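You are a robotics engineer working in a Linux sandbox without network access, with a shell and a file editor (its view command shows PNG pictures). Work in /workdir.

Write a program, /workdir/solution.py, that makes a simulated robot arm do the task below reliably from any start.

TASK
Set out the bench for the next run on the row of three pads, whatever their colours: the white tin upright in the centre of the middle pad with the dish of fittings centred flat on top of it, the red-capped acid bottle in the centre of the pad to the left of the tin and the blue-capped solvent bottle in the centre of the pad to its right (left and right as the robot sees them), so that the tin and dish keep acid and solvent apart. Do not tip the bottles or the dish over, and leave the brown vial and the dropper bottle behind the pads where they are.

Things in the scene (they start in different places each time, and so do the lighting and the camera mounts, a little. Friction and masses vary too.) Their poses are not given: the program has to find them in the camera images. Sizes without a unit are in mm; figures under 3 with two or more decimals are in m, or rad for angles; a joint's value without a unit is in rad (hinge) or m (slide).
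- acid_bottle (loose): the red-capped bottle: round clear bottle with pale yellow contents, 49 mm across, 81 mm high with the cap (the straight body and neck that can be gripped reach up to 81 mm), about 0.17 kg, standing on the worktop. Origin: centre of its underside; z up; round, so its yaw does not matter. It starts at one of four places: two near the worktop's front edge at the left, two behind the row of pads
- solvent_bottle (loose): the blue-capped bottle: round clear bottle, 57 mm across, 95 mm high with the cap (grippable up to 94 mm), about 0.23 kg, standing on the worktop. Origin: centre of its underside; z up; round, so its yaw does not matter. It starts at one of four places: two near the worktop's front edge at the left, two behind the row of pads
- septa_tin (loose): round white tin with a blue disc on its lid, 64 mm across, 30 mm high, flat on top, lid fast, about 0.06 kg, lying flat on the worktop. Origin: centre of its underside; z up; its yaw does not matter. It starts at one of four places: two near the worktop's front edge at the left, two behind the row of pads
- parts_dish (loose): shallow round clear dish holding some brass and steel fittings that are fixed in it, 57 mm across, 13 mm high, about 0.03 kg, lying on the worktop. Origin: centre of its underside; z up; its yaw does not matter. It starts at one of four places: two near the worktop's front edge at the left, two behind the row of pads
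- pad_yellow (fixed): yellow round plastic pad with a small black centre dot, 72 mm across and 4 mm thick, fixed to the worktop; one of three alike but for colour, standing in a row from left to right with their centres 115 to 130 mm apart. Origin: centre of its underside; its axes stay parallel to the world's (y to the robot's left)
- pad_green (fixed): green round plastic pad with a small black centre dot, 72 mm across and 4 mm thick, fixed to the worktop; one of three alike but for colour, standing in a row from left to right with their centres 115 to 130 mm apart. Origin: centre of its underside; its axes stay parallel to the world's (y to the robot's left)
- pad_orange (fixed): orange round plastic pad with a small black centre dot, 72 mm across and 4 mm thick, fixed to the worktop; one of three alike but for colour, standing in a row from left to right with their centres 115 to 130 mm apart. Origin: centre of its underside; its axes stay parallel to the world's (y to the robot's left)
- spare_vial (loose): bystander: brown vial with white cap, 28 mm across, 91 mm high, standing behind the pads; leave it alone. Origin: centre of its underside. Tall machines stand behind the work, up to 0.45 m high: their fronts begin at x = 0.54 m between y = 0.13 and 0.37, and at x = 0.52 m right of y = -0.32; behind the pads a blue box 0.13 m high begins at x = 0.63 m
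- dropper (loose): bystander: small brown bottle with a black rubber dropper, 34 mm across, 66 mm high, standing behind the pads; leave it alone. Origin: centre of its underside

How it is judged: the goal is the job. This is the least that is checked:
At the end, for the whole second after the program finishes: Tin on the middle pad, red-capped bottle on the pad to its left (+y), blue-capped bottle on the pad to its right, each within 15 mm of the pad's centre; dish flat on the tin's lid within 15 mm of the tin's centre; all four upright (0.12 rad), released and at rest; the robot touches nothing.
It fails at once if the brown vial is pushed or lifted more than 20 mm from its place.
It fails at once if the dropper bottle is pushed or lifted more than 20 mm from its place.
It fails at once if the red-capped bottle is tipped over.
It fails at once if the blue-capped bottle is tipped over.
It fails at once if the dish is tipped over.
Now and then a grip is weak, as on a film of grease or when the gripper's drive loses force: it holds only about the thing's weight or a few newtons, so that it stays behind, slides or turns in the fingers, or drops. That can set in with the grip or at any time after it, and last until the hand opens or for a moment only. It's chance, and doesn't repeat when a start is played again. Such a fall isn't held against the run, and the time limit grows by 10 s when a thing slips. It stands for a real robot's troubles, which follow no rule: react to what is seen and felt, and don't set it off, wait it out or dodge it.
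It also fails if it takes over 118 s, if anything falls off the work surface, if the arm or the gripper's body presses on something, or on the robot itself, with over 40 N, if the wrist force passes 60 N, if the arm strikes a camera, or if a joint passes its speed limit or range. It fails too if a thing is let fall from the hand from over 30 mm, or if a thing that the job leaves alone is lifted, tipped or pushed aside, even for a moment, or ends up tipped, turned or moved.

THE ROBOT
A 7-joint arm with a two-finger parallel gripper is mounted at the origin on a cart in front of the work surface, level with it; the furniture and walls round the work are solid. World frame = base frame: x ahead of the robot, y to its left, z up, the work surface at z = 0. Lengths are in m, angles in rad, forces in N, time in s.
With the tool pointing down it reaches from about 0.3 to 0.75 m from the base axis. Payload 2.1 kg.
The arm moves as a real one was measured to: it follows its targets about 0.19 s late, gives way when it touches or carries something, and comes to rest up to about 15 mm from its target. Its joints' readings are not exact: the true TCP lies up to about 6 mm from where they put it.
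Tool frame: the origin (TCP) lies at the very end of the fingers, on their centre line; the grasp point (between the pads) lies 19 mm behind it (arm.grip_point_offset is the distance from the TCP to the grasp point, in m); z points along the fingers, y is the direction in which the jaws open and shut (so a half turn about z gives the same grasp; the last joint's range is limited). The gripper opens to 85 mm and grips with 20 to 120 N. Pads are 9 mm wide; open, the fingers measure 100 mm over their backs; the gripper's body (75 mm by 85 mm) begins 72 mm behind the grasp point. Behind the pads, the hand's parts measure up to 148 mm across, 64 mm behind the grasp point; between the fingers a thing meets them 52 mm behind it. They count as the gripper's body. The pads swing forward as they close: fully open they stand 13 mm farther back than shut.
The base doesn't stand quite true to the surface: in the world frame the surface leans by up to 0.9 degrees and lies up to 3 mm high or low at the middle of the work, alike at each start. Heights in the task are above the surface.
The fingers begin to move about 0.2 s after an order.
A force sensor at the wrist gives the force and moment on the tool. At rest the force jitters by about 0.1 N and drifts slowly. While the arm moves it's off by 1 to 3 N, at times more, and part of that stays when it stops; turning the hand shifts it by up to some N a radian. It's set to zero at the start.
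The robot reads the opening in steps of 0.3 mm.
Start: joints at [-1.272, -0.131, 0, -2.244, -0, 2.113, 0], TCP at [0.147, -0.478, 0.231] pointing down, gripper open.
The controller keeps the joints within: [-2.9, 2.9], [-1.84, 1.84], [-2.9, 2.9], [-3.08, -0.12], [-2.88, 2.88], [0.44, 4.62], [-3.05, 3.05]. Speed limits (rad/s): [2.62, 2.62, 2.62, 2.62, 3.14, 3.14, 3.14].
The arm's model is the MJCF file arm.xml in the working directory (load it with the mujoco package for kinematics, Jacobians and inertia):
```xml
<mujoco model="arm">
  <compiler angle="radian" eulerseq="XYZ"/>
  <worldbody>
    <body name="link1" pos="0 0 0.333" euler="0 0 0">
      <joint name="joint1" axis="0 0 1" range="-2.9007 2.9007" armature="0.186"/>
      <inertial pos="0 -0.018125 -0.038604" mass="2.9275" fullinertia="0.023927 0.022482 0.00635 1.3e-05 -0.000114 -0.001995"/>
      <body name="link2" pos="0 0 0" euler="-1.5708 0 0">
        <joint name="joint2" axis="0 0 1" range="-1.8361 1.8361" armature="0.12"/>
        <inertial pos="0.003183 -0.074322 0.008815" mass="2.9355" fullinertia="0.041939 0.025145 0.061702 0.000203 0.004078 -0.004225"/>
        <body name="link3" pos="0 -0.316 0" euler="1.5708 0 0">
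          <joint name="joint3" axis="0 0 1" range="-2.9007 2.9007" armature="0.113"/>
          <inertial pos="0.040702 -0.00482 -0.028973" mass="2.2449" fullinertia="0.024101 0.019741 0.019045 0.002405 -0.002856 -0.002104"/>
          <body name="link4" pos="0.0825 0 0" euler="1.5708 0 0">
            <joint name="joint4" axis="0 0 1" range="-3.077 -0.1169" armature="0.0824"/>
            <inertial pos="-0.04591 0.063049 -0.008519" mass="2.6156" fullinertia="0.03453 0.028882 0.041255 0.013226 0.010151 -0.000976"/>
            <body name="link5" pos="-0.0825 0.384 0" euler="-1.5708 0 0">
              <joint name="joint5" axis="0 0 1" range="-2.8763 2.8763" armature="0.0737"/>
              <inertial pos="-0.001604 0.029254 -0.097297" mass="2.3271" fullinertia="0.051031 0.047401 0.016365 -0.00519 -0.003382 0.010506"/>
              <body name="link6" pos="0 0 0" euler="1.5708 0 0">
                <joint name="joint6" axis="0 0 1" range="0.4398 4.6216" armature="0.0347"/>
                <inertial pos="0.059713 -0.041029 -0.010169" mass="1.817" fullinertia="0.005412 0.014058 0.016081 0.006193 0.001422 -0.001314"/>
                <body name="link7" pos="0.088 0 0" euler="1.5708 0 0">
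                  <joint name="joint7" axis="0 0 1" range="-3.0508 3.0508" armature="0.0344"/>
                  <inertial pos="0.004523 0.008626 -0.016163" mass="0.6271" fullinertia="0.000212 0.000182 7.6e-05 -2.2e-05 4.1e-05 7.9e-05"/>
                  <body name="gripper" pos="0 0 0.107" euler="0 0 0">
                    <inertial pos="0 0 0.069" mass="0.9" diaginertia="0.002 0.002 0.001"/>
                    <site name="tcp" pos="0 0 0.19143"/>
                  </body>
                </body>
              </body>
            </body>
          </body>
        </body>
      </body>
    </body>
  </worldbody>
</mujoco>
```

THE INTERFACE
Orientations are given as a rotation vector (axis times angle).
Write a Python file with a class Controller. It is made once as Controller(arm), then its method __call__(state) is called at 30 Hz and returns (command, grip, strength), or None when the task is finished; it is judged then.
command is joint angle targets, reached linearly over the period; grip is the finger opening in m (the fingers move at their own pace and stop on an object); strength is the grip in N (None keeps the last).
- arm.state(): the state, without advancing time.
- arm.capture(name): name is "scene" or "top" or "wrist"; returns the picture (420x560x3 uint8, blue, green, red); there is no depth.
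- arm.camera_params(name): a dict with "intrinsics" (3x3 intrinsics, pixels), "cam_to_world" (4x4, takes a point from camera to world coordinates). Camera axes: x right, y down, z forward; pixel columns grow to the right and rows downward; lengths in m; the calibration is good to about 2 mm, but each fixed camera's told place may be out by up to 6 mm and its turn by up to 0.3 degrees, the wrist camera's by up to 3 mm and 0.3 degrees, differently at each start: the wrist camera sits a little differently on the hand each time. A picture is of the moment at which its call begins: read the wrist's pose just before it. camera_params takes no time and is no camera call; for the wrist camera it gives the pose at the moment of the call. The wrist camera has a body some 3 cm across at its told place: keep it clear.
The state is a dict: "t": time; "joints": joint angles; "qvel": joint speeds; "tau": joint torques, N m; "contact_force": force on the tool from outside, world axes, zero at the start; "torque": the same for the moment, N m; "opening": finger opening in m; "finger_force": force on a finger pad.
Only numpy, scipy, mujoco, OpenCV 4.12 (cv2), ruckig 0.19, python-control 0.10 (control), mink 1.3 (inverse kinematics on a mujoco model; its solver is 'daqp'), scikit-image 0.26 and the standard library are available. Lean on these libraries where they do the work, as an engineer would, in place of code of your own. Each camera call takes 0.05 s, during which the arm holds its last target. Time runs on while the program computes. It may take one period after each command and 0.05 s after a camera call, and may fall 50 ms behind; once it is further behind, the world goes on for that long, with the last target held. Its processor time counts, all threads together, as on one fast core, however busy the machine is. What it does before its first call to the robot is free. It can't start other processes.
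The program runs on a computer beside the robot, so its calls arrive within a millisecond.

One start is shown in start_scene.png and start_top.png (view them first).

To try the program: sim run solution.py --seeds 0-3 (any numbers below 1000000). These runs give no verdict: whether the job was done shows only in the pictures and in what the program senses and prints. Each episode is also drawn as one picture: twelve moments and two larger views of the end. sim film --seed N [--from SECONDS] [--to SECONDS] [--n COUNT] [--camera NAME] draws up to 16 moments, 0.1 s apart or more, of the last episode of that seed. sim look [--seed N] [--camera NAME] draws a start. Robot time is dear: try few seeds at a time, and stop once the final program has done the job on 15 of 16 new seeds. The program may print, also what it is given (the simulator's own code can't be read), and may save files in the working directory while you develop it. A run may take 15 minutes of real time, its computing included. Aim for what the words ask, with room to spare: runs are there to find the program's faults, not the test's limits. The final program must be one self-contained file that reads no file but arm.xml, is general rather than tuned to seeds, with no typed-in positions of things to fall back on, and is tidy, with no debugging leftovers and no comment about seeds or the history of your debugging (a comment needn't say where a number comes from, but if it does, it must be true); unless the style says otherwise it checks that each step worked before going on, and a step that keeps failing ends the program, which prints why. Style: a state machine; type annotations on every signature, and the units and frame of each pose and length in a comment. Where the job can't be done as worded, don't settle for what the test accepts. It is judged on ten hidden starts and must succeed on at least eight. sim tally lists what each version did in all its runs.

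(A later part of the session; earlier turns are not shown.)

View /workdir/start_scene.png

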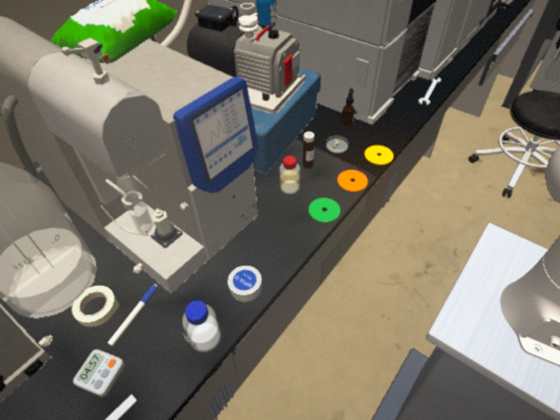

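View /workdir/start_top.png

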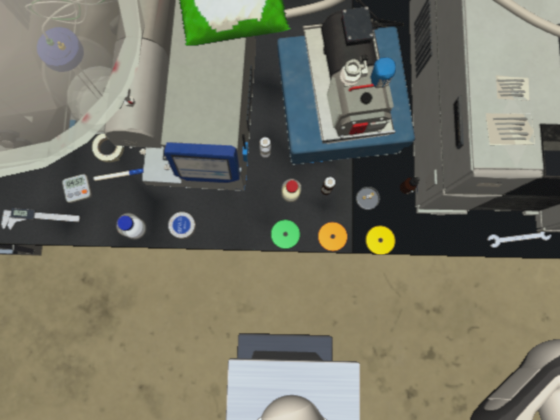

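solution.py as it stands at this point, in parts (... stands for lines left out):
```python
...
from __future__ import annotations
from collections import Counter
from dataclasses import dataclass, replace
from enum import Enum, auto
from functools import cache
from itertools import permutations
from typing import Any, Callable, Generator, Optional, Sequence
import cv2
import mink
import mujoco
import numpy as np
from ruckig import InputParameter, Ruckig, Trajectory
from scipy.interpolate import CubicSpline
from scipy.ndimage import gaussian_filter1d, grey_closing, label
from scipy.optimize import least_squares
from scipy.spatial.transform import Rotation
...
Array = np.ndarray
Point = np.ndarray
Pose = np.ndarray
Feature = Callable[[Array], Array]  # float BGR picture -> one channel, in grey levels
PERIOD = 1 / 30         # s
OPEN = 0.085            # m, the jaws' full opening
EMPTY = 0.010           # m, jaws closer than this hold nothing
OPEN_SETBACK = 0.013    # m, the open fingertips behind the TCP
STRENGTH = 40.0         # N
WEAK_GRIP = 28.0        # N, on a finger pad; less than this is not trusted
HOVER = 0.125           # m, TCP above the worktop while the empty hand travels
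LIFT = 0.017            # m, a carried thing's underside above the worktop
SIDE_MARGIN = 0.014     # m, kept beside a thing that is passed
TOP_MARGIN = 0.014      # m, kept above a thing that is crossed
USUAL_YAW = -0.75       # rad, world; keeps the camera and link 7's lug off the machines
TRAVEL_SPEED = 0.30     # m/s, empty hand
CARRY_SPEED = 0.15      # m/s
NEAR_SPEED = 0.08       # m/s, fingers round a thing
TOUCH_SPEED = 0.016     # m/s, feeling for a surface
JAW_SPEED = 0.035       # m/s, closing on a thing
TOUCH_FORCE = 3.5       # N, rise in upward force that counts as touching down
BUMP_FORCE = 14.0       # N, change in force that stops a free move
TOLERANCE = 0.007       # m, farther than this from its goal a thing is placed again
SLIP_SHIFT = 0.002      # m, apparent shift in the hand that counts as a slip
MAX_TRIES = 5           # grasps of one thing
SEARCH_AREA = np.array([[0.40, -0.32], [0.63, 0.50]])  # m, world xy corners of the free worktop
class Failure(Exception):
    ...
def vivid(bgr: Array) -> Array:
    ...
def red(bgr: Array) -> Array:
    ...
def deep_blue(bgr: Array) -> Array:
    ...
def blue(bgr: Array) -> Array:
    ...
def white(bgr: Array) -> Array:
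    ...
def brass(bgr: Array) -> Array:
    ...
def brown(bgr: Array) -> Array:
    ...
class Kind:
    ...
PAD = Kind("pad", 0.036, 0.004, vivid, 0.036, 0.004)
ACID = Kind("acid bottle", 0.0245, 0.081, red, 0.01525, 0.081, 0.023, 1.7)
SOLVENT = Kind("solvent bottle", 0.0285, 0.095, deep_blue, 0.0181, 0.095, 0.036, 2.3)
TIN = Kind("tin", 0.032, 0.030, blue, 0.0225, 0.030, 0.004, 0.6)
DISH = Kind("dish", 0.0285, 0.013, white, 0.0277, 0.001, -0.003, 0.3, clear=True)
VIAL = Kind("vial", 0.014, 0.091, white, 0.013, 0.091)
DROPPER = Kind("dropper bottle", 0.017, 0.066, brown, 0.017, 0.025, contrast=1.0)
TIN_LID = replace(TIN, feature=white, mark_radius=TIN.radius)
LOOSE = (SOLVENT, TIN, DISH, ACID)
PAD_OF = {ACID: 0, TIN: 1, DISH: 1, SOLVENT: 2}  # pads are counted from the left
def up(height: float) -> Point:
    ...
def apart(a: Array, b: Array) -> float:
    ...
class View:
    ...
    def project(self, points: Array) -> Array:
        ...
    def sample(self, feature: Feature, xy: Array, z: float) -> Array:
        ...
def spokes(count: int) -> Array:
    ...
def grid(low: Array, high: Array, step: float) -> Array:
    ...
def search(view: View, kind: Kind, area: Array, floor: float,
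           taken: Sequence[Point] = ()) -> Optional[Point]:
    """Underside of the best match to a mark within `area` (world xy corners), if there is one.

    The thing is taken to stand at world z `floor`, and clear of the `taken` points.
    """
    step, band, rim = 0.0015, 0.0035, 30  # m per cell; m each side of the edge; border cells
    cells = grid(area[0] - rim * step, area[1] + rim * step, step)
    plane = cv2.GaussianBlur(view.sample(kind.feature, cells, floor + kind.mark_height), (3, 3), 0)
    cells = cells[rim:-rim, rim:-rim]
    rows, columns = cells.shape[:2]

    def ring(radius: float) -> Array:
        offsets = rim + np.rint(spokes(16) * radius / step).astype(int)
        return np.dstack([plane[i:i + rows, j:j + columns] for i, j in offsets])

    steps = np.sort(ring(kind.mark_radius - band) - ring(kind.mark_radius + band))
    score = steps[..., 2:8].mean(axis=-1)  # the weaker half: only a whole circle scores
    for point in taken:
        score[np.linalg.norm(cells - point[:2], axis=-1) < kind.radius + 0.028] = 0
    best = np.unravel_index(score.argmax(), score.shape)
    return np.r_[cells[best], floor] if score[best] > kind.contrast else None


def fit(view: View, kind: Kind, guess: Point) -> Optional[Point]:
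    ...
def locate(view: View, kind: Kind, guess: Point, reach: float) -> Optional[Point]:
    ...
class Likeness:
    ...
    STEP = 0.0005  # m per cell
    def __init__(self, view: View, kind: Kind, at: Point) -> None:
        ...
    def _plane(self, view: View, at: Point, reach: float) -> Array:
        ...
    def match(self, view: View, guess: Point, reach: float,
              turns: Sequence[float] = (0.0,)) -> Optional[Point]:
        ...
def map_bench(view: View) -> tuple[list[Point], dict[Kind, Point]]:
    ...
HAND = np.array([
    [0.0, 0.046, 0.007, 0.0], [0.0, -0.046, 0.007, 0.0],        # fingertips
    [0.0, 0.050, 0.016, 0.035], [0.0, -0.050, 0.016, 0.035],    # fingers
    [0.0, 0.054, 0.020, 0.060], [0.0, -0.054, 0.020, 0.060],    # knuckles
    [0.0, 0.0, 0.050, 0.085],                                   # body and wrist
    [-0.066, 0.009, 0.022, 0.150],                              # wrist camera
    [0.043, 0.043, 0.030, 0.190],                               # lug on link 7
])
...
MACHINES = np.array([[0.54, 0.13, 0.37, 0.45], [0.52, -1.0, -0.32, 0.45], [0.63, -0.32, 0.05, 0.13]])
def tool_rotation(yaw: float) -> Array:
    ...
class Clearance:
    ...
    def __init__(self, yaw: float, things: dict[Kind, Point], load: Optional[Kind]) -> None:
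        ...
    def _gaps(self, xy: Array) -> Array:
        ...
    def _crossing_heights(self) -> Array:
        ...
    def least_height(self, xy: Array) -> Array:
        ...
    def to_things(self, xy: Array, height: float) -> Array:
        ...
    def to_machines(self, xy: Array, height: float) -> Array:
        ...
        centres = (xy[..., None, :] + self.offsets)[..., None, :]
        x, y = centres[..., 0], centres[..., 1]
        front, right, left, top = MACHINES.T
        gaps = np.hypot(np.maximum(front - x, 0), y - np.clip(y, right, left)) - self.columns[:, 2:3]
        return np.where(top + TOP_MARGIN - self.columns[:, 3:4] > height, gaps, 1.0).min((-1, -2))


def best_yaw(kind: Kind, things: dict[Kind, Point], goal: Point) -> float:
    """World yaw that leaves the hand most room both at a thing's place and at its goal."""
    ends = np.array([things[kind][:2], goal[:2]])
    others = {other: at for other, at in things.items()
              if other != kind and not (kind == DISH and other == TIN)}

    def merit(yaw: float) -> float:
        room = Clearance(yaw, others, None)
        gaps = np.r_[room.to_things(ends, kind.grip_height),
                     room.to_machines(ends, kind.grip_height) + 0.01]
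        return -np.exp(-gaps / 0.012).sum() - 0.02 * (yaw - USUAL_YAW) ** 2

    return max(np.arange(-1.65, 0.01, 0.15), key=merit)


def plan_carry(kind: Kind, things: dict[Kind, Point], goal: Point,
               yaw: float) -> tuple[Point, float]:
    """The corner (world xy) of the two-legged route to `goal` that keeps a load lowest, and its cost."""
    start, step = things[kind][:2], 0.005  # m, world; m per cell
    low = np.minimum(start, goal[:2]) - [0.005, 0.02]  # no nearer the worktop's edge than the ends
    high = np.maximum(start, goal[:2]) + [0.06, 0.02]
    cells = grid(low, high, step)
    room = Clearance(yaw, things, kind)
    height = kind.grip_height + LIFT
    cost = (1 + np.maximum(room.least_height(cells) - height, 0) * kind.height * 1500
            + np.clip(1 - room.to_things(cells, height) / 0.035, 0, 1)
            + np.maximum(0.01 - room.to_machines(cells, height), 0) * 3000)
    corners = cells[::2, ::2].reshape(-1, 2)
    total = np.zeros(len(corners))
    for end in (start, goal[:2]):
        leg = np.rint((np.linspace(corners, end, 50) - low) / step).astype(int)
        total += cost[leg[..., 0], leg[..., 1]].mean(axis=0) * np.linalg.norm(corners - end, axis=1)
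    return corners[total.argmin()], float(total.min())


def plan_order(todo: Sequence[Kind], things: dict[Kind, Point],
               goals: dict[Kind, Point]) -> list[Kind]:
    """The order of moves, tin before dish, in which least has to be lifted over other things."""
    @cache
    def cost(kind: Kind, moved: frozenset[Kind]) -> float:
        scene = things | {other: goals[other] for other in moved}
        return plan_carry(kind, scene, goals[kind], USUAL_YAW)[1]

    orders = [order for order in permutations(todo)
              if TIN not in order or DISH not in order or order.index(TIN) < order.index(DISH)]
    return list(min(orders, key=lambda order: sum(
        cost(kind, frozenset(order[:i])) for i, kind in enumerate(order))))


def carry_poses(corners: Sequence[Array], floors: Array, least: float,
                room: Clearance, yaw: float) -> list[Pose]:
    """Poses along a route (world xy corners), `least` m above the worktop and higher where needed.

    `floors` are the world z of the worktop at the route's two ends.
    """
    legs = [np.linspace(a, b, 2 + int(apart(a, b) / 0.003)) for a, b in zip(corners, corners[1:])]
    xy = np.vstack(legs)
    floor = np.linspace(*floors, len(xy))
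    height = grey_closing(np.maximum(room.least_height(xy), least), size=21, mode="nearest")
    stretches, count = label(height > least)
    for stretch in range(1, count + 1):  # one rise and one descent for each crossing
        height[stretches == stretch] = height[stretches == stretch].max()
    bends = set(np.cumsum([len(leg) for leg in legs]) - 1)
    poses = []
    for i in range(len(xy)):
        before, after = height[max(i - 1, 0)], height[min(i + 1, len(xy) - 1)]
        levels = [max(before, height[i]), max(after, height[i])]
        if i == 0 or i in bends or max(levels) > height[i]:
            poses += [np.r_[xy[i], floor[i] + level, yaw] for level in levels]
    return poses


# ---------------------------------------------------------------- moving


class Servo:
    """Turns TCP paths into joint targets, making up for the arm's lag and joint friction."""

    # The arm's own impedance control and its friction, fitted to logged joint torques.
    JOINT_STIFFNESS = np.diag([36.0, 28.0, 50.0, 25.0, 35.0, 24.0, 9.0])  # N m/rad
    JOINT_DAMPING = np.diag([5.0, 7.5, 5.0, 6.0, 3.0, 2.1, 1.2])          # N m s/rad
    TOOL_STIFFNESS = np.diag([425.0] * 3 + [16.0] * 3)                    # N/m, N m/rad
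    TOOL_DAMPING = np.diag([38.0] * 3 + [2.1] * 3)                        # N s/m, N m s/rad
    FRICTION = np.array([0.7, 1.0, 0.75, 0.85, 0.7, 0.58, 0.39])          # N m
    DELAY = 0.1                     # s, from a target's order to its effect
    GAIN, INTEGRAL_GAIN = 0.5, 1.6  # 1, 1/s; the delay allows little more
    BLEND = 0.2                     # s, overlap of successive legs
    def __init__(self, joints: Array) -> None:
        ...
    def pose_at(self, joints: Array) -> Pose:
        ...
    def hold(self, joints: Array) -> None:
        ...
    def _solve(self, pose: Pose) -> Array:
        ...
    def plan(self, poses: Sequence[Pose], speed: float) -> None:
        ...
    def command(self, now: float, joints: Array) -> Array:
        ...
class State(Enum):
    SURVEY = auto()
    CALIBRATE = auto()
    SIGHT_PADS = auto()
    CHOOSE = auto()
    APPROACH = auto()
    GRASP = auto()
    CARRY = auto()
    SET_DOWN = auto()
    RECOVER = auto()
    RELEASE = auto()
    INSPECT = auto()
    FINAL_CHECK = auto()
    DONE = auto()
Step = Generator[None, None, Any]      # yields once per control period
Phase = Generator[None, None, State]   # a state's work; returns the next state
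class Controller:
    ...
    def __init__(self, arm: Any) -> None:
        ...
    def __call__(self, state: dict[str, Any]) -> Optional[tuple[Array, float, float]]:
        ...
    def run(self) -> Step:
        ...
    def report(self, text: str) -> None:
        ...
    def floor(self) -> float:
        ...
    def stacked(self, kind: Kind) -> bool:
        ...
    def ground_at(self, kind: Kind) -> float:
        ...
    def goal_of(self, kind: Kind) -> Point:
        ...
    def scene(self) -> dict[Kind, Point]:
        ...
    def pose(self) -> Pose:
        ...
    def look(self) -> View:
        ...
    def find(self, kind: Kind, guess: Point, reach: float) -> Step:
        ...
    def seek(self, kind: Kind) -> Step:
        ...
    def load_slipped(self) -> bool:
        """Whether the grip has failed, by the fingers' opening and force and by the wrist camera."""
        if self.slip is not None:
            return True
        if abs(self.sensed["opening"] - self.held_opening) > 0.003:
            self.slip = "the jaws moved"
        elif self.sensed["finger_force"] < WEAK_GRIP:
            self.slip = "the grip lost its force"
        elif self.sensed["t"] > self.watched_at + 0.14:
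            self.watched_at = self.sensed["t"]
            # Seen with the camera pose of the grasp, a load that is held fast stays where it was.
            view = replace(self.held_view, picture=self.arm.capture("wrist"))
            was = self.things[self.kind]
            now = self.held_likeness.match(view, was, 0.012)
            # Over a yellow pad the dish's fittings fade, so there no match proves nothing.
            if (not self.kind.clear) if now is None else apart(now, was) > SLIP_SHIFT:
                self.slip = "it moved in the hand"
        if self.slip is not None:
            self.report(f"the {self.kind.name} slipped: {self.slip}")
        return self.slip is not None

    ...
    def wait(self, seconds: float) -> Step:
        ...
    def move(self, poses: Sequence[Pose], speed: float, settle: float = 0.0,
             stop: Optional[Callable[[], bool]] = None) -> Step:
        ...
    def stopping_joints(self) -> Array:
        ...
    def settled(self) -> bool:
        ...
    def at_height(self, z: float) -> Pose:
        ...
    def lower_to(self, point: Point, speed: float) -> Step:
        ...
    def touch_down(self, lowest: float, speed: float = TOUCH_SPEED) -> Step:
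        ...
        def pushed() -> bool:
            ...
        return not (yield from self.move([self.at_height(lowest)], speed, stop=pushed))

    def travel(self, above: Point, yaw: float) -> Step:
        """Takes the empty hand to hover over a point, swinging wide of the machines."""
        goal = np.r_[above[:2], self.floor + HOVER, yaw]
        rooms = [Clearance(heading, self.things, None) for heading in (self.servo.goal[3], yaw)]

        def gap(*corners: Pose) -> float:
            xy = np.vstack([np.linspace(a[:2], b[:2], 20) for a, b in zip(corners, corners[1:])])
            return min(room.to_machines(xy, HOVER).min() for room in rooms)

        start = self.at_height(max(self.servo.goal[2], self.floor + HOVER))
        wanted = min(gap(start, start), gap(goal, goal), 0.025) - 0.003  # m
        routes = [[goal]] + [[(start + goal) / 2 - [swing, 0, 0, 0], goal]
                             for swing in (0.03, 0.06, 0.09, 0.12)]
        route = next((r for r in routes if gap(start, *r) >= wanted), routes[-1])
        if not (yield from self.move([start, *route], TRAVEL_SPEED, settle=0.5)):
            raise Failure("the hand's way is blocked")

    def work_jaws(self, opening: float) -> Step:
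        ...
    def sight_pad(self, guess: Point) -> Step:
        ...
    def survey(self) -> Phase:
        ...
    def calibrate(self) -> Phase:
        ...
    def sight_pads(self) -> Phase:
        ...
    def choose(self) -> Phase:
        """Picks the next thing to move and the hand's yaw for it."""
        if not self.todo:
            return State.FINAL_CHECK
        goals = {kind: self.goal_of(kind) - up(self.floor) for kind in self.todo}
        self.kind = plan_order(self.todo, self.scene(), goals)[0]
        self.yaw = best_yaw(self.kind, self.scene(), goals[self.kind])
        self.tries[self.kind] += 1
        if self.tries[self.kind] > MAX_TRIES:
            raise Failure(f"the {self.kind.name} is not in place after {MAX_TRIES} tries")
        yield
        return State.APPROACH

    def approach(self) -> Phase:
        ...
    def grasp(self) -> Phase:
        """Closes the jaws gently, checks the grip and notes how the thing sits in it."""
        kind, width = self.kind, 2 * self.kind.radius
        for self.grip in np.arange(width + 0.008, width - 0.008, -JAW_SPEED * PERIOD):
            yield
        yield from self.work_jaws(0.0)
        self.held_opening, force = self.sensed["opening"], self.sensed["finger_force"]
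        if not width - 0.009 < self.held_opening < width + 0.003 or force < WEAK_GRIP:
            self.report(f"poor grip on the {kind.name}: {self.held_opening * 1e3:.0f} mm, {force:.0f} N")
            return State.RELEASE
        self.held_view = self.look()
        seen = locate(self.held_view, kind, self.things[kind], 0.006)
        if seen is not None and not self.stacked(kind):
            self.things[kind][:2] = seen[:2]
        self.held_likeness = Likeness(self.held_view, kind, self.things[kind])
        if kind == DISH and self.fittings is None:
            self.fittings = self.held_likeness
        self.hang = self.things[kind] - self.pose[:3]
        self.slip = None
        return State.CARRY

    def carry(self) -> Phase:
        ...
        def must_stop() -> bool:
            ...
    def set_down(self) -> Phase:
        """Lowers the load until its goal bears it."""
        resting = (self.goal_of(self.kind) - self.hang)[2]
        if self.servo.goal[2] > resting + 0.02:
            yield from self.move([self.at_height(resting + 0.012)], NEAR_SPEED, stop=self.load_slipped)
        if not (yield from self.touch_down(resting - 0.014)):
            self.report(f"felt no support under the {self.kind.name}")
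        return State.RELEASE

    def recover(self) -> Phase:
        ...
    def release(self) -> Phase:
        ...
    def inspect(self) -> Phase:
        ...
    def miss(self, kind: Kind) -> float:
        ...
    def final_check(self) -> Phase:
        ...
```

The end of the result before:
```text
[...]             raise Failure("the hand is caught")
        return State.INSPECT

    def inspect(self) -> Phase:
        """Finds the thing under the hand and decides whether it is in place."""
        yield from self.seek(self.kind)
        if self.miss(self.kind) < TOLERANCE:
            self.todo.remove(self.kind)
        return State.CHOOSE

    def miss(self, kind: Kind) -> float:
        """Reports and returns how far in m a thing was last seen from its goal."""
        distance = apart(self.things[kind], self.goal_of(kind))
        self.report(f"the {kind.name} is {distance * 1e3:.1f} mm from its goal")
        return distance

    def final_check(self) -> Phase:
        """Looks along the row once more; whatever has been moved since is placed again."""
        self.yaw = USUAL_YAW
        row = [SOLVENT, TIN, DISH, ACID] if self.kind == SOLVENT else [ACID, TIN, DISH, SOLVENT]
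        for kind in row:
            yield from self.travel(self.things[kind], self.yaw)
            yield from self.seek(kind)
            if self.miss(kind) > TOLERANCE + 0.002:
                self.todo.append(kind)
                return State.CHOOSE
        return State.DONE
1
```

```bash
cd /workdir; cat > t_gap.py <<'E'
import re,numpy as np,pickle,os
if not os.path.exists('d/maps.pk'):
    src=open('t_top.py').read();src=src[:src.index("    t1=time")]+"    out.append((pads,{k.name:a for k,a in th.items()}))\n"
    g={};exec(src,g);pickle.dump(g['out'],open('d/maps.pk','wb'))
import solution as S
KN={k.name:k for k in (*S.LOOSE,S.VIAL,S.DROPPER)};R=[];H=[]
for n,(pads,th) in enumerate(pickle.load(open('d/maps.pk','rb'))):
    th={KN[k]:a for k,a in th.items()};ys=sorted(a[1] for k,a in th.items() if k in S.LOOSE)
    sh=np.array([.012,np.mean([-.183,.022,.287,.405])-np.mean(ys),0]);pads=[p+sh for p in pads];sc={k:a+sh for k,a in th.items()}
    goals={k:pads[S.PAD_OF[k]]+S.up(.004+(.03 if k==S.DISH else 0)) for k in S.LOOSE};todo=list(S.LOOSE)
    while todo:
        k=S.plan_order(todo,sc,goals)[0];todo.remove(k);y=S.best_yaw(k,sc,goals[k])
        for e,at in (('pick',sc[k]),('put',goals[k])):
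            for o,a in sc.items():
                if o==k or (k==S.DISH and o==S.TIN):continue
                R.append((round(1e3*float(S.Clearance(y,{o:a},None).to_things(at[:2],k.grip_height+at[2]))),n,k.name,e,o.name,round(y,2)))
            R.append((round(1e3*float(S.Clearance(y,sc,None).to_machines(at[:2],k.grip_height))),n,k.name,e,'machine',round(y,2)))
        cn,_=S.plan_carry(k,sc,goals[k],y);ps=np.array(S.carry_poses([sc[k][:2],cn,goals[k][:2]],np.zeros(2),k.grip_height+S.LIFT,S.Clearance(y,sc,k),y))
        xy=np.vstack([np.linspace(a,b,20) for a,b in zip(ps[:,:2],ps[1:,:2])]);R.append((round(1e3*float(S.Clearance(y,sc,None).to_machines(xy,k.grip_height+.017).min())),n,k.name,'way','machine-way',round(y,2)))
        H.append((k.name,ps[:,2].max()-k.grip_height,cn[0]));sc[k]=goals[k]
for o in sorted({r[4] for r in R}): print(o,[(r[0],r[1],r[2][:4],r[3],float(r[5])) for r in sorted(r for r in R if r[4]==o)[:6]])
for k in S.LOOSE: print(k.name,np.mean([h[1]>.07 for h in H if h[0]==k.name]))
print(max(h[2] for h in H))
E
python t_gap.py
```

```text
acid bottle [(12, 18, 'dish', 'pick', -0.6), (13, 9, 'tin', 'pick', -0.75), (24, 47, 'tin', 'put', -0.6), (25, 25, 'dish', 'pick', -0.6), (25, 59, 'dish', 'pick', -0.75), (26, 12, 'dish', 'put', -0.6)]
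dish [(31, 63, 'acid', 'pick', -0.6), (32, 5, 'tin', 'put', -0.75), (33, 1, 'tin', 'put', -0.6), (35, 12, 'acid', 'pick', -0.45), (36, 12, 'tin', 'pick', -0.45), (36, 15, 'acid', 'pick', -0.6)]
dropper bottle [(14, 4, 'acid', 'pick', -0.3), (14, 18, 'solv', 'pick', -0.6), (15, 7, 'acid', 'pick', -0.6), (15, 13, 'acid', 'pick', -0.0), (15, 19, 'tin', 'pick', -0.6), (15, 52, 'acid', 'pick', -0.0)]
machine [(-14, 25, 'dish', 'pick', -0.6), (-11, 19, 'dish', 'pick', -0.45), (-11, 29, 'acid', 'pick', -0.75), (-11, 65, 'acid', 'pick', -0.6), (-9, 11, 'dish', 'pick', -0.75), (-9, 18, 'acid', 'pick', -1.65)]
machine-way [(-14, 25, 'dish', 'way', -0.6), (-11, 19, 'dish', 'way', -0.45), (-11, 29, 'acid', 'way', -0.75), (-11, 65, 'acid', 'way', -0.6), (-9, 11, 'dish', 'way', -0.75), (-9, 18, 'acid', 'way', -1.65)]
solvent bottle [(6, 3, 'tin', 'pick', -0.6), (6, 41, 'acid', 'pick', -0.3), (6, 51, 'tin', 'pick', -0.6), (7, 10, 'tin', 'pick', -0.6), (11, 17, 'dish', 'pick', -0.75), (12, 32, 'dish', 'pick', -0.6)]
tin [(20, 56, 'solv', 'put', -1.35), (26, 10, 'solv', 'put', -0.45), (28, 6, 'solv', 'put', -0.6), (30, 52, 'solv', 'pick', -0.45), (34, 51, 'solv', 'put', -0.45), (35, 3, 'solv', 'put', -0.6)]
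vial [(7, 10, 'tin', 'pick', -0.6), (11, 28, 'solv', 'pick', -0.6), (11, 53, 'tin', 'pick', -0.6), (11, 67, 'dish', 'pick', -0.6), (12, 3, 'tin', 'pick', -0.6), (12, 17, 'dish', 'pick', -0.75)]
solvent bottle 0.05714285714285714
tin 0.5
dish 0.44285714285714284
acid bottle 0.15714285714285714
0.5700000000000003
```

```bash
cd /workdir; python - <<'E'
s=open('solution.py').read()
def rep(a,b):
    global s
    assert s.count(a)==1,(s.count(a),a); s=s.replace(a,b)
def between(a,b,new):
    global s
    i=s.index(a);j=s.index(b,i) if b else len(s);s=s[:i]+new+s[j:]
between("def best_yaw","def plan_carry",'''def plan_yaw(kind: Kind, things: dict[Kind, Point], goal: Point) -> tuple[float, float]:
    """The world yaw that leaves the hand most room at a thing's place and at its goal, and its cost."""
    ends = np.array([things[kind][:2], goal[:2]])
    others = {other: at for other, at in things.items()
              if other != kind and not (kind == DISH and other == TIN)}

    def cost(yaw: float) -> float:
        room = Clearance(yaw, others, None)
        gaps = np.r_[room.to_things(ends, kind.grip_height),
                     room.to_machines(ends, kind.grip_height) + 0.01]  # m
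        return 4 * np.exp(-gaps / 0.009).sum() + 0.05 * (yaw - USUAL_YAW) ** 2

    best = min(np.arange(-1.65, 0.01, 0.075), key=cost)
    return best, cost(best)


''')
rep('''        return plan_carry(kind, scene, goals[kind], USUAL_YAW)[1]
''','''        yaw, crowding = plan_yaw(kind, scene, goals[kind])
        return crowding + plan_carry(kind, scene, goals[kind], yaw)[1]
''')
rep("in which least has to be lifted over other things.","with the roomiest grasps and the lowest routes.")
rep("self.yaw = best_yaw(","self.yaw, _ = plan_yaw(")
rep('''        for self.grip in np.arange(width + 0.008, width - 0.008, -JAW_SPEED * PERIOD):
            yield
''','''        for opening in np.arange(width + 0.008, width - 0.008, -JAW_SPEED * PERIOD):
            self.grip = opening
            yield
''')
rep('''        if not (yield from self.touch_down(resting - 0.014)):
''','''        if self.sensed["opening"] > EMPTY and not (yield from self.touch_down(resting - 0.014)):
''')
rep('''            if (not self.kind.clear) if now is None else apart(now, was) > SLIP_SHIFT:
''','''            lost = now is None and not self.kind.clear
            if lost or (now is not None and apart(now, was) > SLIP_SHIFT):
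''')
rep('''    """The corner (world xy) of the two-legged route to `goal` that keeps a load lowest, and its cost."""''','''    """The corner (world xy) of the lowest two-legged route to `goal`, and the route's cost."""''')
rep("yaw: float) -> tuple[Point, float]:","yaw: float) -> tuple[Array, float]:")
rep("    # The arm's own impedance control and its friction, fitted to logged joint torques.","    # Approximate model of the arm's own impedance control and of its joint friction.")
rep("1/s; the delay allows little more","1/s; kept low because of the delay")
rep("# the weaker half: only a whole circle scores","# weaker directions: only a full circle scores")
open('solution.py','w').write(s)
E
sed -i 's/y=S.best_yaw(k,sc,goals\[k\])/y=S.plan_yaw(k,sc,goals[k])[0]/' t_gap.py t_top.py; python t_gap.py; awk 'length>105' solution.py; sed -n 325,530p solution.py
```

```text
acid bottle [(16, 10, 'dish', 'pick', -0.68), (20, 56, 'dish', 'pick', -0.6), (22, 27, 'dish', 'pick', -0.68), (24, 25, 'dish', 'put', -0.53), (25, 59, 'dish', 'pick', -0.75), (26, 12, 'dish', 'put', -0.6)]
dish [(31, 63, 'acid', 'pick', -0.6), (34, 3, 'tin', 'put', -0.9), (34, 5, 'tin', 'put', -0.68), (35, 12, 'acid', 'pick', -0.45), (36, 1, 'tin', 'put', -0.53), (37, 54, 'tin', 'put', -0.6)]
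dropper bottle [(14, 17, 'dish', 'pick', -0.0), (14, 18, 'solv', 'pick', -0.6), (15, 7, 'acid', 'pick', -0.6), (15, 52, 'acid', 'pick', -0.0), (17, 11, 'tin', 'pick', -0.6), (17, 58, 'tin', 'pick', -0.6)]
machine [(-14, 25, 'dish', 'pick', -0.53), (-11, 19, 'dish', 'pick', -0.53), (-11, 29, 'acid', 'pick', -0.75), (-11, 65, 'acid', 'pick', -0.68), (-9, 11, 'dish', 'pick', -0.75), (-9, 18, 'acid', 'pick', -1.65)]
machine-way [(-14, 25, 'dish', 'way', -0.53), (-11, 19, 'dish', 'way', -0.53), (-11, 29, 'acid', 'way', -0.75), (-11, 65, 'acid', 'way', -0.68), (-9, 11, 'dish', 'way', -0.75), (-9, 18, 'acid', 'way', -1.65)]
solvent bottle [(12, 32, 'dish', 'pick', -0.6), (12, 62, 'tin', 'pick', -0.75), (13, 56, 'tin', 'pick', -0.53), (14, 6, 'tin', 'pick', -0.6), (15, 4, 'acid', 'pick', -0.38), (15, 9, 'acid', 'pick', -0.75)]
tin [(24, 6, 'solv', 'put', -0.68), (27, 56, 'solv', 'put', -0.53), (29, 42, 'acid', 'pick', -0.6), (33, 52, 'solv', 'pick', -0.53), (35, 52, 'acid', 'put', -0.0), (36, 58, 'solv', 'pick', -0.6)]
vial [(10, 26, 'dish', 'pick', -0.68), (10, 35, 'dish', 'pick', -0.68), (11, 17, 'dish', 'pick', -0.0), (11, 28, 'solv', 'pick', -0.6), (11, 53, 'tin', 'pick', -0.6), (11, 67, 'dish', 'pick', -0.6)]
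solvent bottle 0.07142857142857142
tin 0.38571428571428573
dish 0.44285714285714284
acid bottle 0.21428571428571427
0.5700000000000003
        """Lowers the TCP until it is pushed back, to world z `lowest` at most; returns whether it was."""

    def to_machines(self, xy: Array, height: float) -> Array:
        """The least level gap to a machine with the TCP at `height`."""
        centres = (xy[..., None, :] + self.offsets)[..., None, :]
        x, y = centres[..., 0], centres[..., 1]
        front, right, left, top = MACHINES.T
        gaps = np.hypot(np.maximum(front - x, 0), y - np.clip(y, right, left)) - self.columns[:, 2:3]
        return np.where(top + TOP_MARGIN - self.columns[:, 3:4] > height, gaps, 1.0).min((-1, -2))


def plan_yaw(kind: Kind, things: dict[Kind, Point], goal: Point) -> tuple[float, float]:
    """The world yaw that leaves the hand most room at a thing's place and at its goal, and its cost."""
    ends = np.array([things[kind][:2], goal[:2]])
    others = {other: at for other, at in things.items()
              if other != kind and not (kind == DISH and other == TIN)}

    def cost(yaw: float) -> float:
        room = Clearance(yaw, others, None)
        gaps = np.r_[room.to_things(ends, kind.grip_height),
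                     room.to_machines(ends, kind.grip_height) + 0.01]  # m
        return 4 * np.exp(-gaps / 0.009).sum() + 0.05 * (yaw - USUAL_YAW) ** 2

    best = min(np.arange(-1.65, 0.01, 0.075), key=cost)
    return best, cost(best)


def plan_carry(kind: Kind, things: dict[Kind, Point], goal: Point,
               yaw: float) -> tuple[Array, float]:
    """The corner (world xy) of the lowest two-legged route to `goal`, and the route's cost."""
    start, step = things[kind][:2], 0.005  # m, world; m per cell
    low = np.minimum(start, goal[:2]) - [0.005, 0.02]  # no nearer the worktop's edge than the ends
    high = np.maximum(start, goal[:2]) + [0.06, 0.02]
    cells = grid(low, high, step)
    room = Clearance(yaw, things, kind)
    height = kind.grip_height + LIFT
    cost = (1 + np.maximum(room.least_height(cells) - height, 0) * kind.height * 1500
            + np.clip(1 - room.to_things(cells, height) / 0.035, 0, 1)
            + np.maximum(0.01 - room.to_machines(cells, height), 0) * 3000)
    corners = cells[::2, ::2].reshape(-1, 2)
    total = np.zeros(len(corners))
    for end in (start, goal[:2]):
        leg = np.rint((np.linspace(corners, end, 50) - low) / step).astype(int)
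        total += cost[leg[..., 0], leg[..., 1]].mean(axis=0) * np.linalg.norm(corners - end, axis=1)
    return corners[total.argmin()], float(total.min())


def plan_order(todo: Sequence[Kind], things: dict[Kind, Point],
               goals: dict[Kind, Point]) -> list[Kind]:
    """The order of moves, tin before dish, with the roomiest grasps and the lowest routes."""
    @cache
    def cost(kind: Kind, moved: frozenset[Kind]) -> float:
        scene = things | {other: goals[other] for other in moved}
        yaw, crowding = plan_yaw(kind, scene, goals[kind])
        return crowding + plan_carry(kind, scene, goals[kind], yaw)[1]

    orders = [order for order in permutations(todo)
              if TIN not in order or DISH not in order or order.index(TIN) < order.index(DISH)]
    return list(min(orders, key=lambda order: sum(
        cost(kind, frozenset(order[:i])) for i, kind in enumerate(order))))


def carry_poses(corners: Sequence[Array], floors: Array, least: float,
                room: Clearance, yaw: float) -> list[Pose]:
    """Poses along a route (world xy corners), `least` m above the worktop and higher where needed.

    `floors` are the world z of the worktop at the route's two ends.
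    """
    legs = [np.linspace(a, b, 2 + int(apart(a, b) / 0.003)) for a, b in zip(corners, corners[1:])]
    xy = np.vstack(legs)
    floor = np.linspace(*floors, len(xy))
    height = grey_closing(np.maximum(room.least_height(xy), least), size=21, mode="nearest")
    stretches, count = label(height > least)
    for stretch in range(1, count + 1):  # one rise and one descent for each crossing
        height[stretches == stretch] = height[stretches == stretch].max()
    bends = set(np.cumsum([len(leg) for leg in legs]) - 1)
    poses = []
    for i in range(len(xy)):
        before, after = height[max(i - 1, 0)], height[min(i + 1, len(xy) - 1)]
        levels = [max(before, height[i]), max(after, height[i])]
        if i == 0 or i in bends or max(levels) > height[i]:
            poses += [np.r_[xy[i], floor[i] + level, yaw] for level in levels]
    return poses


# ---------------------------------------------------------------- moving


class Servo:
    """Turns TCP paths into joint targets, making up for the arm's lag and joint friction."""

    # Approximate model of the arm's own impedance control and of its joint friction.
    JOINT_STIFFNESS = np.diag([36.0, 28.0, 50.0, 25.0, 35.0, 24.0, 9.0])  # N m/rad
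    JOINT_DAMPING = np.diag([5.0, 7.5, 5.0, 6.0, 3.0, 2.1, 1.2])          # N m s/rad
    TOOL_STIFFNESS = np.diag([425.0] * 3 + [16.0] * 3)                    # N/m, N m/rad
    TOOL_DAMPING = np.diag([38.0] * 3 + [2.1] * 3)                        # N s/m, N m s/rad
    FRICTION = np.array([0.7, 1.0, 0.75, 0.85, 0.7, 0.58, 0.39])          # N m
    DELAY = 0.1                     # s, from a target's order to its effect
    GAIN, INTEGRAL_GAIN = 0.5, 1.6  # 1, 1/s; kept low because of the delay
    BLEND = 0.2                     # s, overlap of successive legs

    def __init__(self, joints: Array) -> None:
        model = mujoco.MjModel.from_xml_path("arm.xml")
        self.limits = model.jnt_range + [0.03, -0.03]  # rad
        self.planned, self.measured = mink.Configuration(model), mink.Configuration(model)
        self.tcp_task = mink.FrameTask("tcp", "site", position_cost=1.0, orientation_cost=1.0)
        self.elbow_task = mink.PostureTask(model, cost=[0, 0, 0.05, 0, 0, 0, 0])
        self.elbow_task.set_target(np.zeros(7))
        self.trim = np.zeros(7)  # rad
        self.lean = np.eye(3)    # world rotation from the tool as the joints read to the true tool
        self.load = 0.0          # N, weight in the hand
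        self.hold(joints)

    def pose_at(self, joints: Array) -> Pose:
        self.measured.update(joints)
        frame = self.measured.get_transform_frame_to_world("tcp", "site").as_matrix()
        return np.r_[frame[:3, 3], np.arctan2(frame[1, 0], frame[0, 0])]

    def hold(self, joints: Array) -> None:
        """Drops the present path and stays at `joints`."""
        self.planned.update(joints)
        self.goal = self.pose_at(joints)
        self.path = CubicSpline([0.0, 1.0], [joints, joints])
        self.start_time, self.duration = 0.0, 0.0

    def _solve(self, pose: Pose) -> Array:
        self.tcp_task.set_target(mink.SE3.from_rotation_and_translation(
            mink.SO3.from_matrix(self.lean.T @ tool_rotation(pose[3])), pose[:3]))
        for _ in range(2):
            self.planned.integrate_inplace(mink.solve_ik(
                self.planned, [self.tcp_task, self.elbow_task], 1.0, "daqp", 1e-6), 1.0)
        return self.planned.q

    def plan(self, poses: Sequence[Pose], speed: float) -> None:
        """Lays a path of straight, blended legs through `poses` at up to `speed` m/s."""
        legs, begin, end = [], 0.0, 0.1
        origin = self.goal
        for pose in poses:
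            change = pose - self.goal
            length = max(np.linalg.norm(change[:3]), 0.2 * abs(change[3]))  # m
            if length < 1e-4:
                continue
            order, profile = InputParameter(1), Trajectory(1)
            order.target_position, order.max_velocity = [length], [speed]
            order.max_acceleration, order.max_jerk = [0.7], [4.0]  # m/s^2, m/s^3
            Ruckig(1).calculate(order, profile)
            legs.append((begin, profile, change / length))
            end = max(end, begin + profile.duration)
            begin += profile.duration - min(self.BLEND, profile.duration / 2)
            self.goal = pose
        times = np.linspace(0, end, 3 + int(end / 0.08))
        before = self.planned.q
        joints = np.array([self._solve(origin + sum(
            direction * profile.at_time(np.clip(t - begin, 0, profile.duration))[0][0]
            for begin, profile, direction in legs)) for t in times])
        # Any tilt the tool starts with is eased out instead of being dropped at once.
        joints += np.outer(1 + np.cos(np.pi * times / end), before - joints[0]) / 2
        self.path, self.duration = CubicSpline(times, joints, bc_type="clamped"), end

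    def command(self, now: float, joints: Array) -> Array:
        """Joint targets for the period that begins at `now`."""
        ahead = min(now - self.start_time, self.duration)
        error = self.path(np.clip(now - self.start_time - self.DELAY, 0, self.duration)) - joints
        self.trim = np.clip(self.trim + self.INTEGRAL_GAIN * PERIOD * error, -0.03, 0.03)
        rate = self.path(ahead, 1)
        acceleration = self.path(ahead, 2) * (ahead < self.duration)
        self.measured.update(joints)
        jacobian = self.measured.get_frame_jacobian("gripper", "body")
        stiffness = self.JOINT_STIFFNESS + jacobian.T @ self.TOOL_STIFFNESS @ jacobian
        damping = self.JOINT_DAMPING + jacobian.T @ self.TOOL_DAMPING @ jacobian
        sliding = np.tanh(rate / 0.005)
        sticking = (1 - np.abs(sliding)) * np.tanh(error / 0.002)
        torque = (self.measured.get_inertia_matrix() @ acceleration + damping @ rate
                  + self.FRICTION * (0.95 * sliding + 0.65 * sticking)
                  + self.measured.data.xmat[-1, 6:] @ jacobian[:3] * self.load)
        target = self.path(ahead) + np.linalg.solve(stiffness, torque) + self.GAIN * error + self.trim
        return np.clip(target, *self.limits.T)


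# ---------------------------------------------------------------- the job


class State(Enum):
    SURVEY = auto()
    CALIBRATE = auto()
    SIGHT_PADS = auto()
    CHOOSE = auto()
    APPROACH = auto()
    GRASP = auto()
    CARRY = auto()
    SET_DOWN = auto()
    RECOVER = auto()
    RELEASE = auto()
    INSPECT = auto()
    FINAL_CHECK = auto()
    DONE = auto()


Step = Generator[None, None, Any]      # yields once per control period
Phase = Generator[None, None, State]   # a state's work; returns the next state


class Controller:
    """The state machine; each state is the method of the same name."""

    def __init__(self, arm: Any) -> None:
        self.arm = arm
```

```bash
cd /workdir; python - <<'E'
s=open('solution.py').read()
def rep(a,b):
    global s
    assert s.count(a)==1,(s.count(a),a); s=s.replace(a,b)
rep('''                     room.to_machines(ends, kind.grip_height) + 0.01]  # m''','''                     room.to_machines(np.linspace(*ends, 20), kind.grip_height).min() + 0.01]  # m''')
rep("most room at a thing's place and at its goal, and its cost.","most room in moving a thing to `goal`, and its cost.")
rep('''        rooms = [Clearance(heading, self.things, None) for heading in (self.servo.goal[3], yaw)]

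        def gap(*corners: Pose) -> float:
            xy = np.vstack([np.linspace(a[:2], b[:2], 20) for a, b in zip(corners, corners[1:])])
            return min(room.to_machines(xy, HOVER).min() for room in rooms)
''','''
        def gap(*corners: Pose) -> float:
            """The least gap in m to a machine along a route."""
            return min(Clearance(pose[3], self.things, None).to_machines(pose[:2], HOVER)
                       for a, b in zip(corners, corners[1:])
                       for pose in np.linspace(a, b, 2 + int(apart(a, b) / 0.025)))
''')
rep('''"""Lowers the TCP until it is pushed back, to world z `lowest` at most; returns whether it was."""''','''"""Lowers the TCP towards world z `lowest` until it is pushed back; returns whether it was."""''')
open('solution.py','w').write(s)
E
python t_gap.py | grep -E "machine|vial|^solv"; cat solution.py devtail.py > dev.py; sim run dev.py --seeds 100-103 | grep -v drawn
cat > gaps.py <<'E'
import solution as S,pickle,glob,sys,numpy as np
sv=S.Servo(np.array([-1.272,-.131,0,-2.244,0,2.113,0]))
for f in sorted(glob.glob('d/r_*'))[-int(sys.argv[1]):]:
    L=pickle.load(open(f,'rb'))['log'];G=[]
    for l in L[::2]:
        p=sv.pose_at(l['st']['joints']);G.append((round(1e3*float(S.Clearance(p[3],{S.TIN:np.zeros(3)},None).to_machines(p[:2],p[2]))),l['phase'],l['kind'],p.round(3).tolist()))
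    print(min(G),'max joint err',round(max(abs(l['ref']-l['st']['joints']).max() for l in L),3))
E
python gaps.py 4
```

```text
machine [(-14, 25, 'dish', 'pick', -0.53), (-11, 19, 'dish', 'pick', -0.53), (-11, 29, 'acid', 'pick', -0.75), (-11, 65, 'acid', 'pick', -0.68), (-9, 11, 'dish', 'pick', -0.75), (-9, 18, 'acid', 'pick', -0.68)]
machine-way [(-14, 25, 'dish', 'way', -0.53), (-11, 19, 'dish', 'way', -0.53), (-11, 29, 'acid', 'way', -0.75), (-11, 65, 'acid', 'way', -0.68), (-9, 11, 'dish', 'way', -0.75), (-9, 18, 'acid', 'way', -0.68)]
solvent bottle [(12, 32, 'dish', 'pick', -0.6), (12, 62, 'tin', 'pick', -0.75), (14, 17, 'dish', 'pick', -0.68), (15, 4, 'acid', 'pick', -0.53), (15, 9, 'acid', 'pick', -0.75), (15, 14, 'dish', 'pick', -0.6)]
vial [(9, 17, 'dish', 'pick', -0.68), (9, 63, 'acid', 'pick', -0.08), (10, 26, 'dish', 'pick', -0.68), (10, 35, 'dish', 'pick', -0.68), (11, 28, 'solv', 'pick', -0.6), (11, 53, 'tin', 'pick', -0.6)]
solvent bottle 0.07142857142857142
seed 100: ran (73.06 s, 0.59 s of it while the program computed)
  peaks (forces smoothed over 0.04 s; joint_speed as a share of its limit): {'wrist_N': 6.67, 'joint_speed': 0.29}
  printed:
     22.4 s: the solvent bottle is 2.6 mm from its goal
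     34.3 s: the acid bottle is 1.9 mm from its goal
     44.5 s: the tin is 2.4 mm from its goal
     51.7 s: poor grip on the dish: 56 mm, 6 N
     53.9 s: the dish is 342.1 mm from its goal
     67.6 s: the dish is 1.5 mm from its goal
     68.8 s: the acid bottle is 2.2 mm from its goal
     70.0 s: the tin is 2.0 mm from its goal
     70.4 s: the dish is 1.5 mm from its goal
     71.5 s: the solvent bottle is 2.7 mm from its goal
     71.5 s: the bench is set out
    d/r_1799222123.pk
seed 101: ran (72.46 s, 0.53 s of it while the program computed)
  peaks (forces smoothed over 0.04 s; joint_speed as a share of its limit): {'wrist_N': 5.44, 'joint_speed': 0.35}
  printed:
     18.7 s: the tin is 3.3 mm from its goal
     24.2 s: the solvent bottle slipped: it moved in the hand
     27.0 s: the solvent bottle is 199.5 mm from its goal
     38.3 s: the solvent bottle is 1.9 mm from its goal
     49.8 s: the acid bottle is 3.7 mm from its goal
     67.1 s: the dish is 2.0 mm from its goal
     68.3 s: the acid bottle is 4.0 mm from its goal
     69.4 s: the tin is 2.7 mm from its goal
     69.8 s: the dish is 2.1 mm from its goal
     71.0 s: the solvent bottle is 3.1 mm from its goal
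     71.0 s: the bench is set out
    d/r_1799222073.pk
seed 102: ran (71.07 s, 0.32 s of it while the program computed)
  peaks (forces smoothed over 0.04 s; joint_speed as a share of its limit): {'wrist_N': 8.65, 'joint_speed': 0.33}
  printed:
     12.5 s: the solvent bottle slipped: the grip lost its force
     15.1 s: the solvent bottle is 457.0 mm from its goal
     26.7 s: the solvent bottle is 4.9 mm from its goal
     41.3 s: the tin is 2.3 mm from its goal
     51.4 s: the acid bottle is 0.7 mm from its goal
     65.7 s: the dish is 2.5 mm from its goal
     66.9 s: the acid bottle is 0.7 mm from its goal
     68.0 s: the tin is 1.8 mm from its goal
     68.5 s: the dish is 2.5 mm from its goal
     69.6 s: the solvent bottle is 5.0 mm from its goal
     69.6 s: the bench is set out
    d/r_1799222073.pk
seed 103: ran (65.83 s, 0.35 s of it while the program computed)
  peaks (forces smoothed over 0.04 s; joint_speed as a share of its limit): {'wrist_N': 5.8, 'joint_speed': 0.29}
  printed:
     20.1 s: the solvent bottle is 2.7 mm from its goal
     32.4 s: the acid bottle is 2.4 mm from its goal
     42.8 s: the tin is 1.7 mm from its goal
     60.4 s: the dish is 2.0 mm from its goal
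     61.6 s: the acid bottle is 2.7 mm from its goal
     62.8 s: the tin is 1.5 mm from its goal
     63.2 s: the dish is 2.1 mm from its goal
     64.4 s: the solvent bottle is 3.5 mm from its goal
     64.4 s: the bench is set out
    d/r_1799222071.pk
4 run
(3, 'carry', 'acid bottle', [0.576, -0.172, 0.025, -0.6]) max joint err 0.029
(4, 'approach', 'tin', [0.576, 0.027, 0.041, -0.676]) max joint err 0.009
(10, 'carry', 'acid bottle', [0.57, 0.026, 0.02, -0.676]) max joint err 0.009
(5, 'approach', 'dish', [0.484, 0.285, 0.095, -0.6]) max joint err 0.009
```

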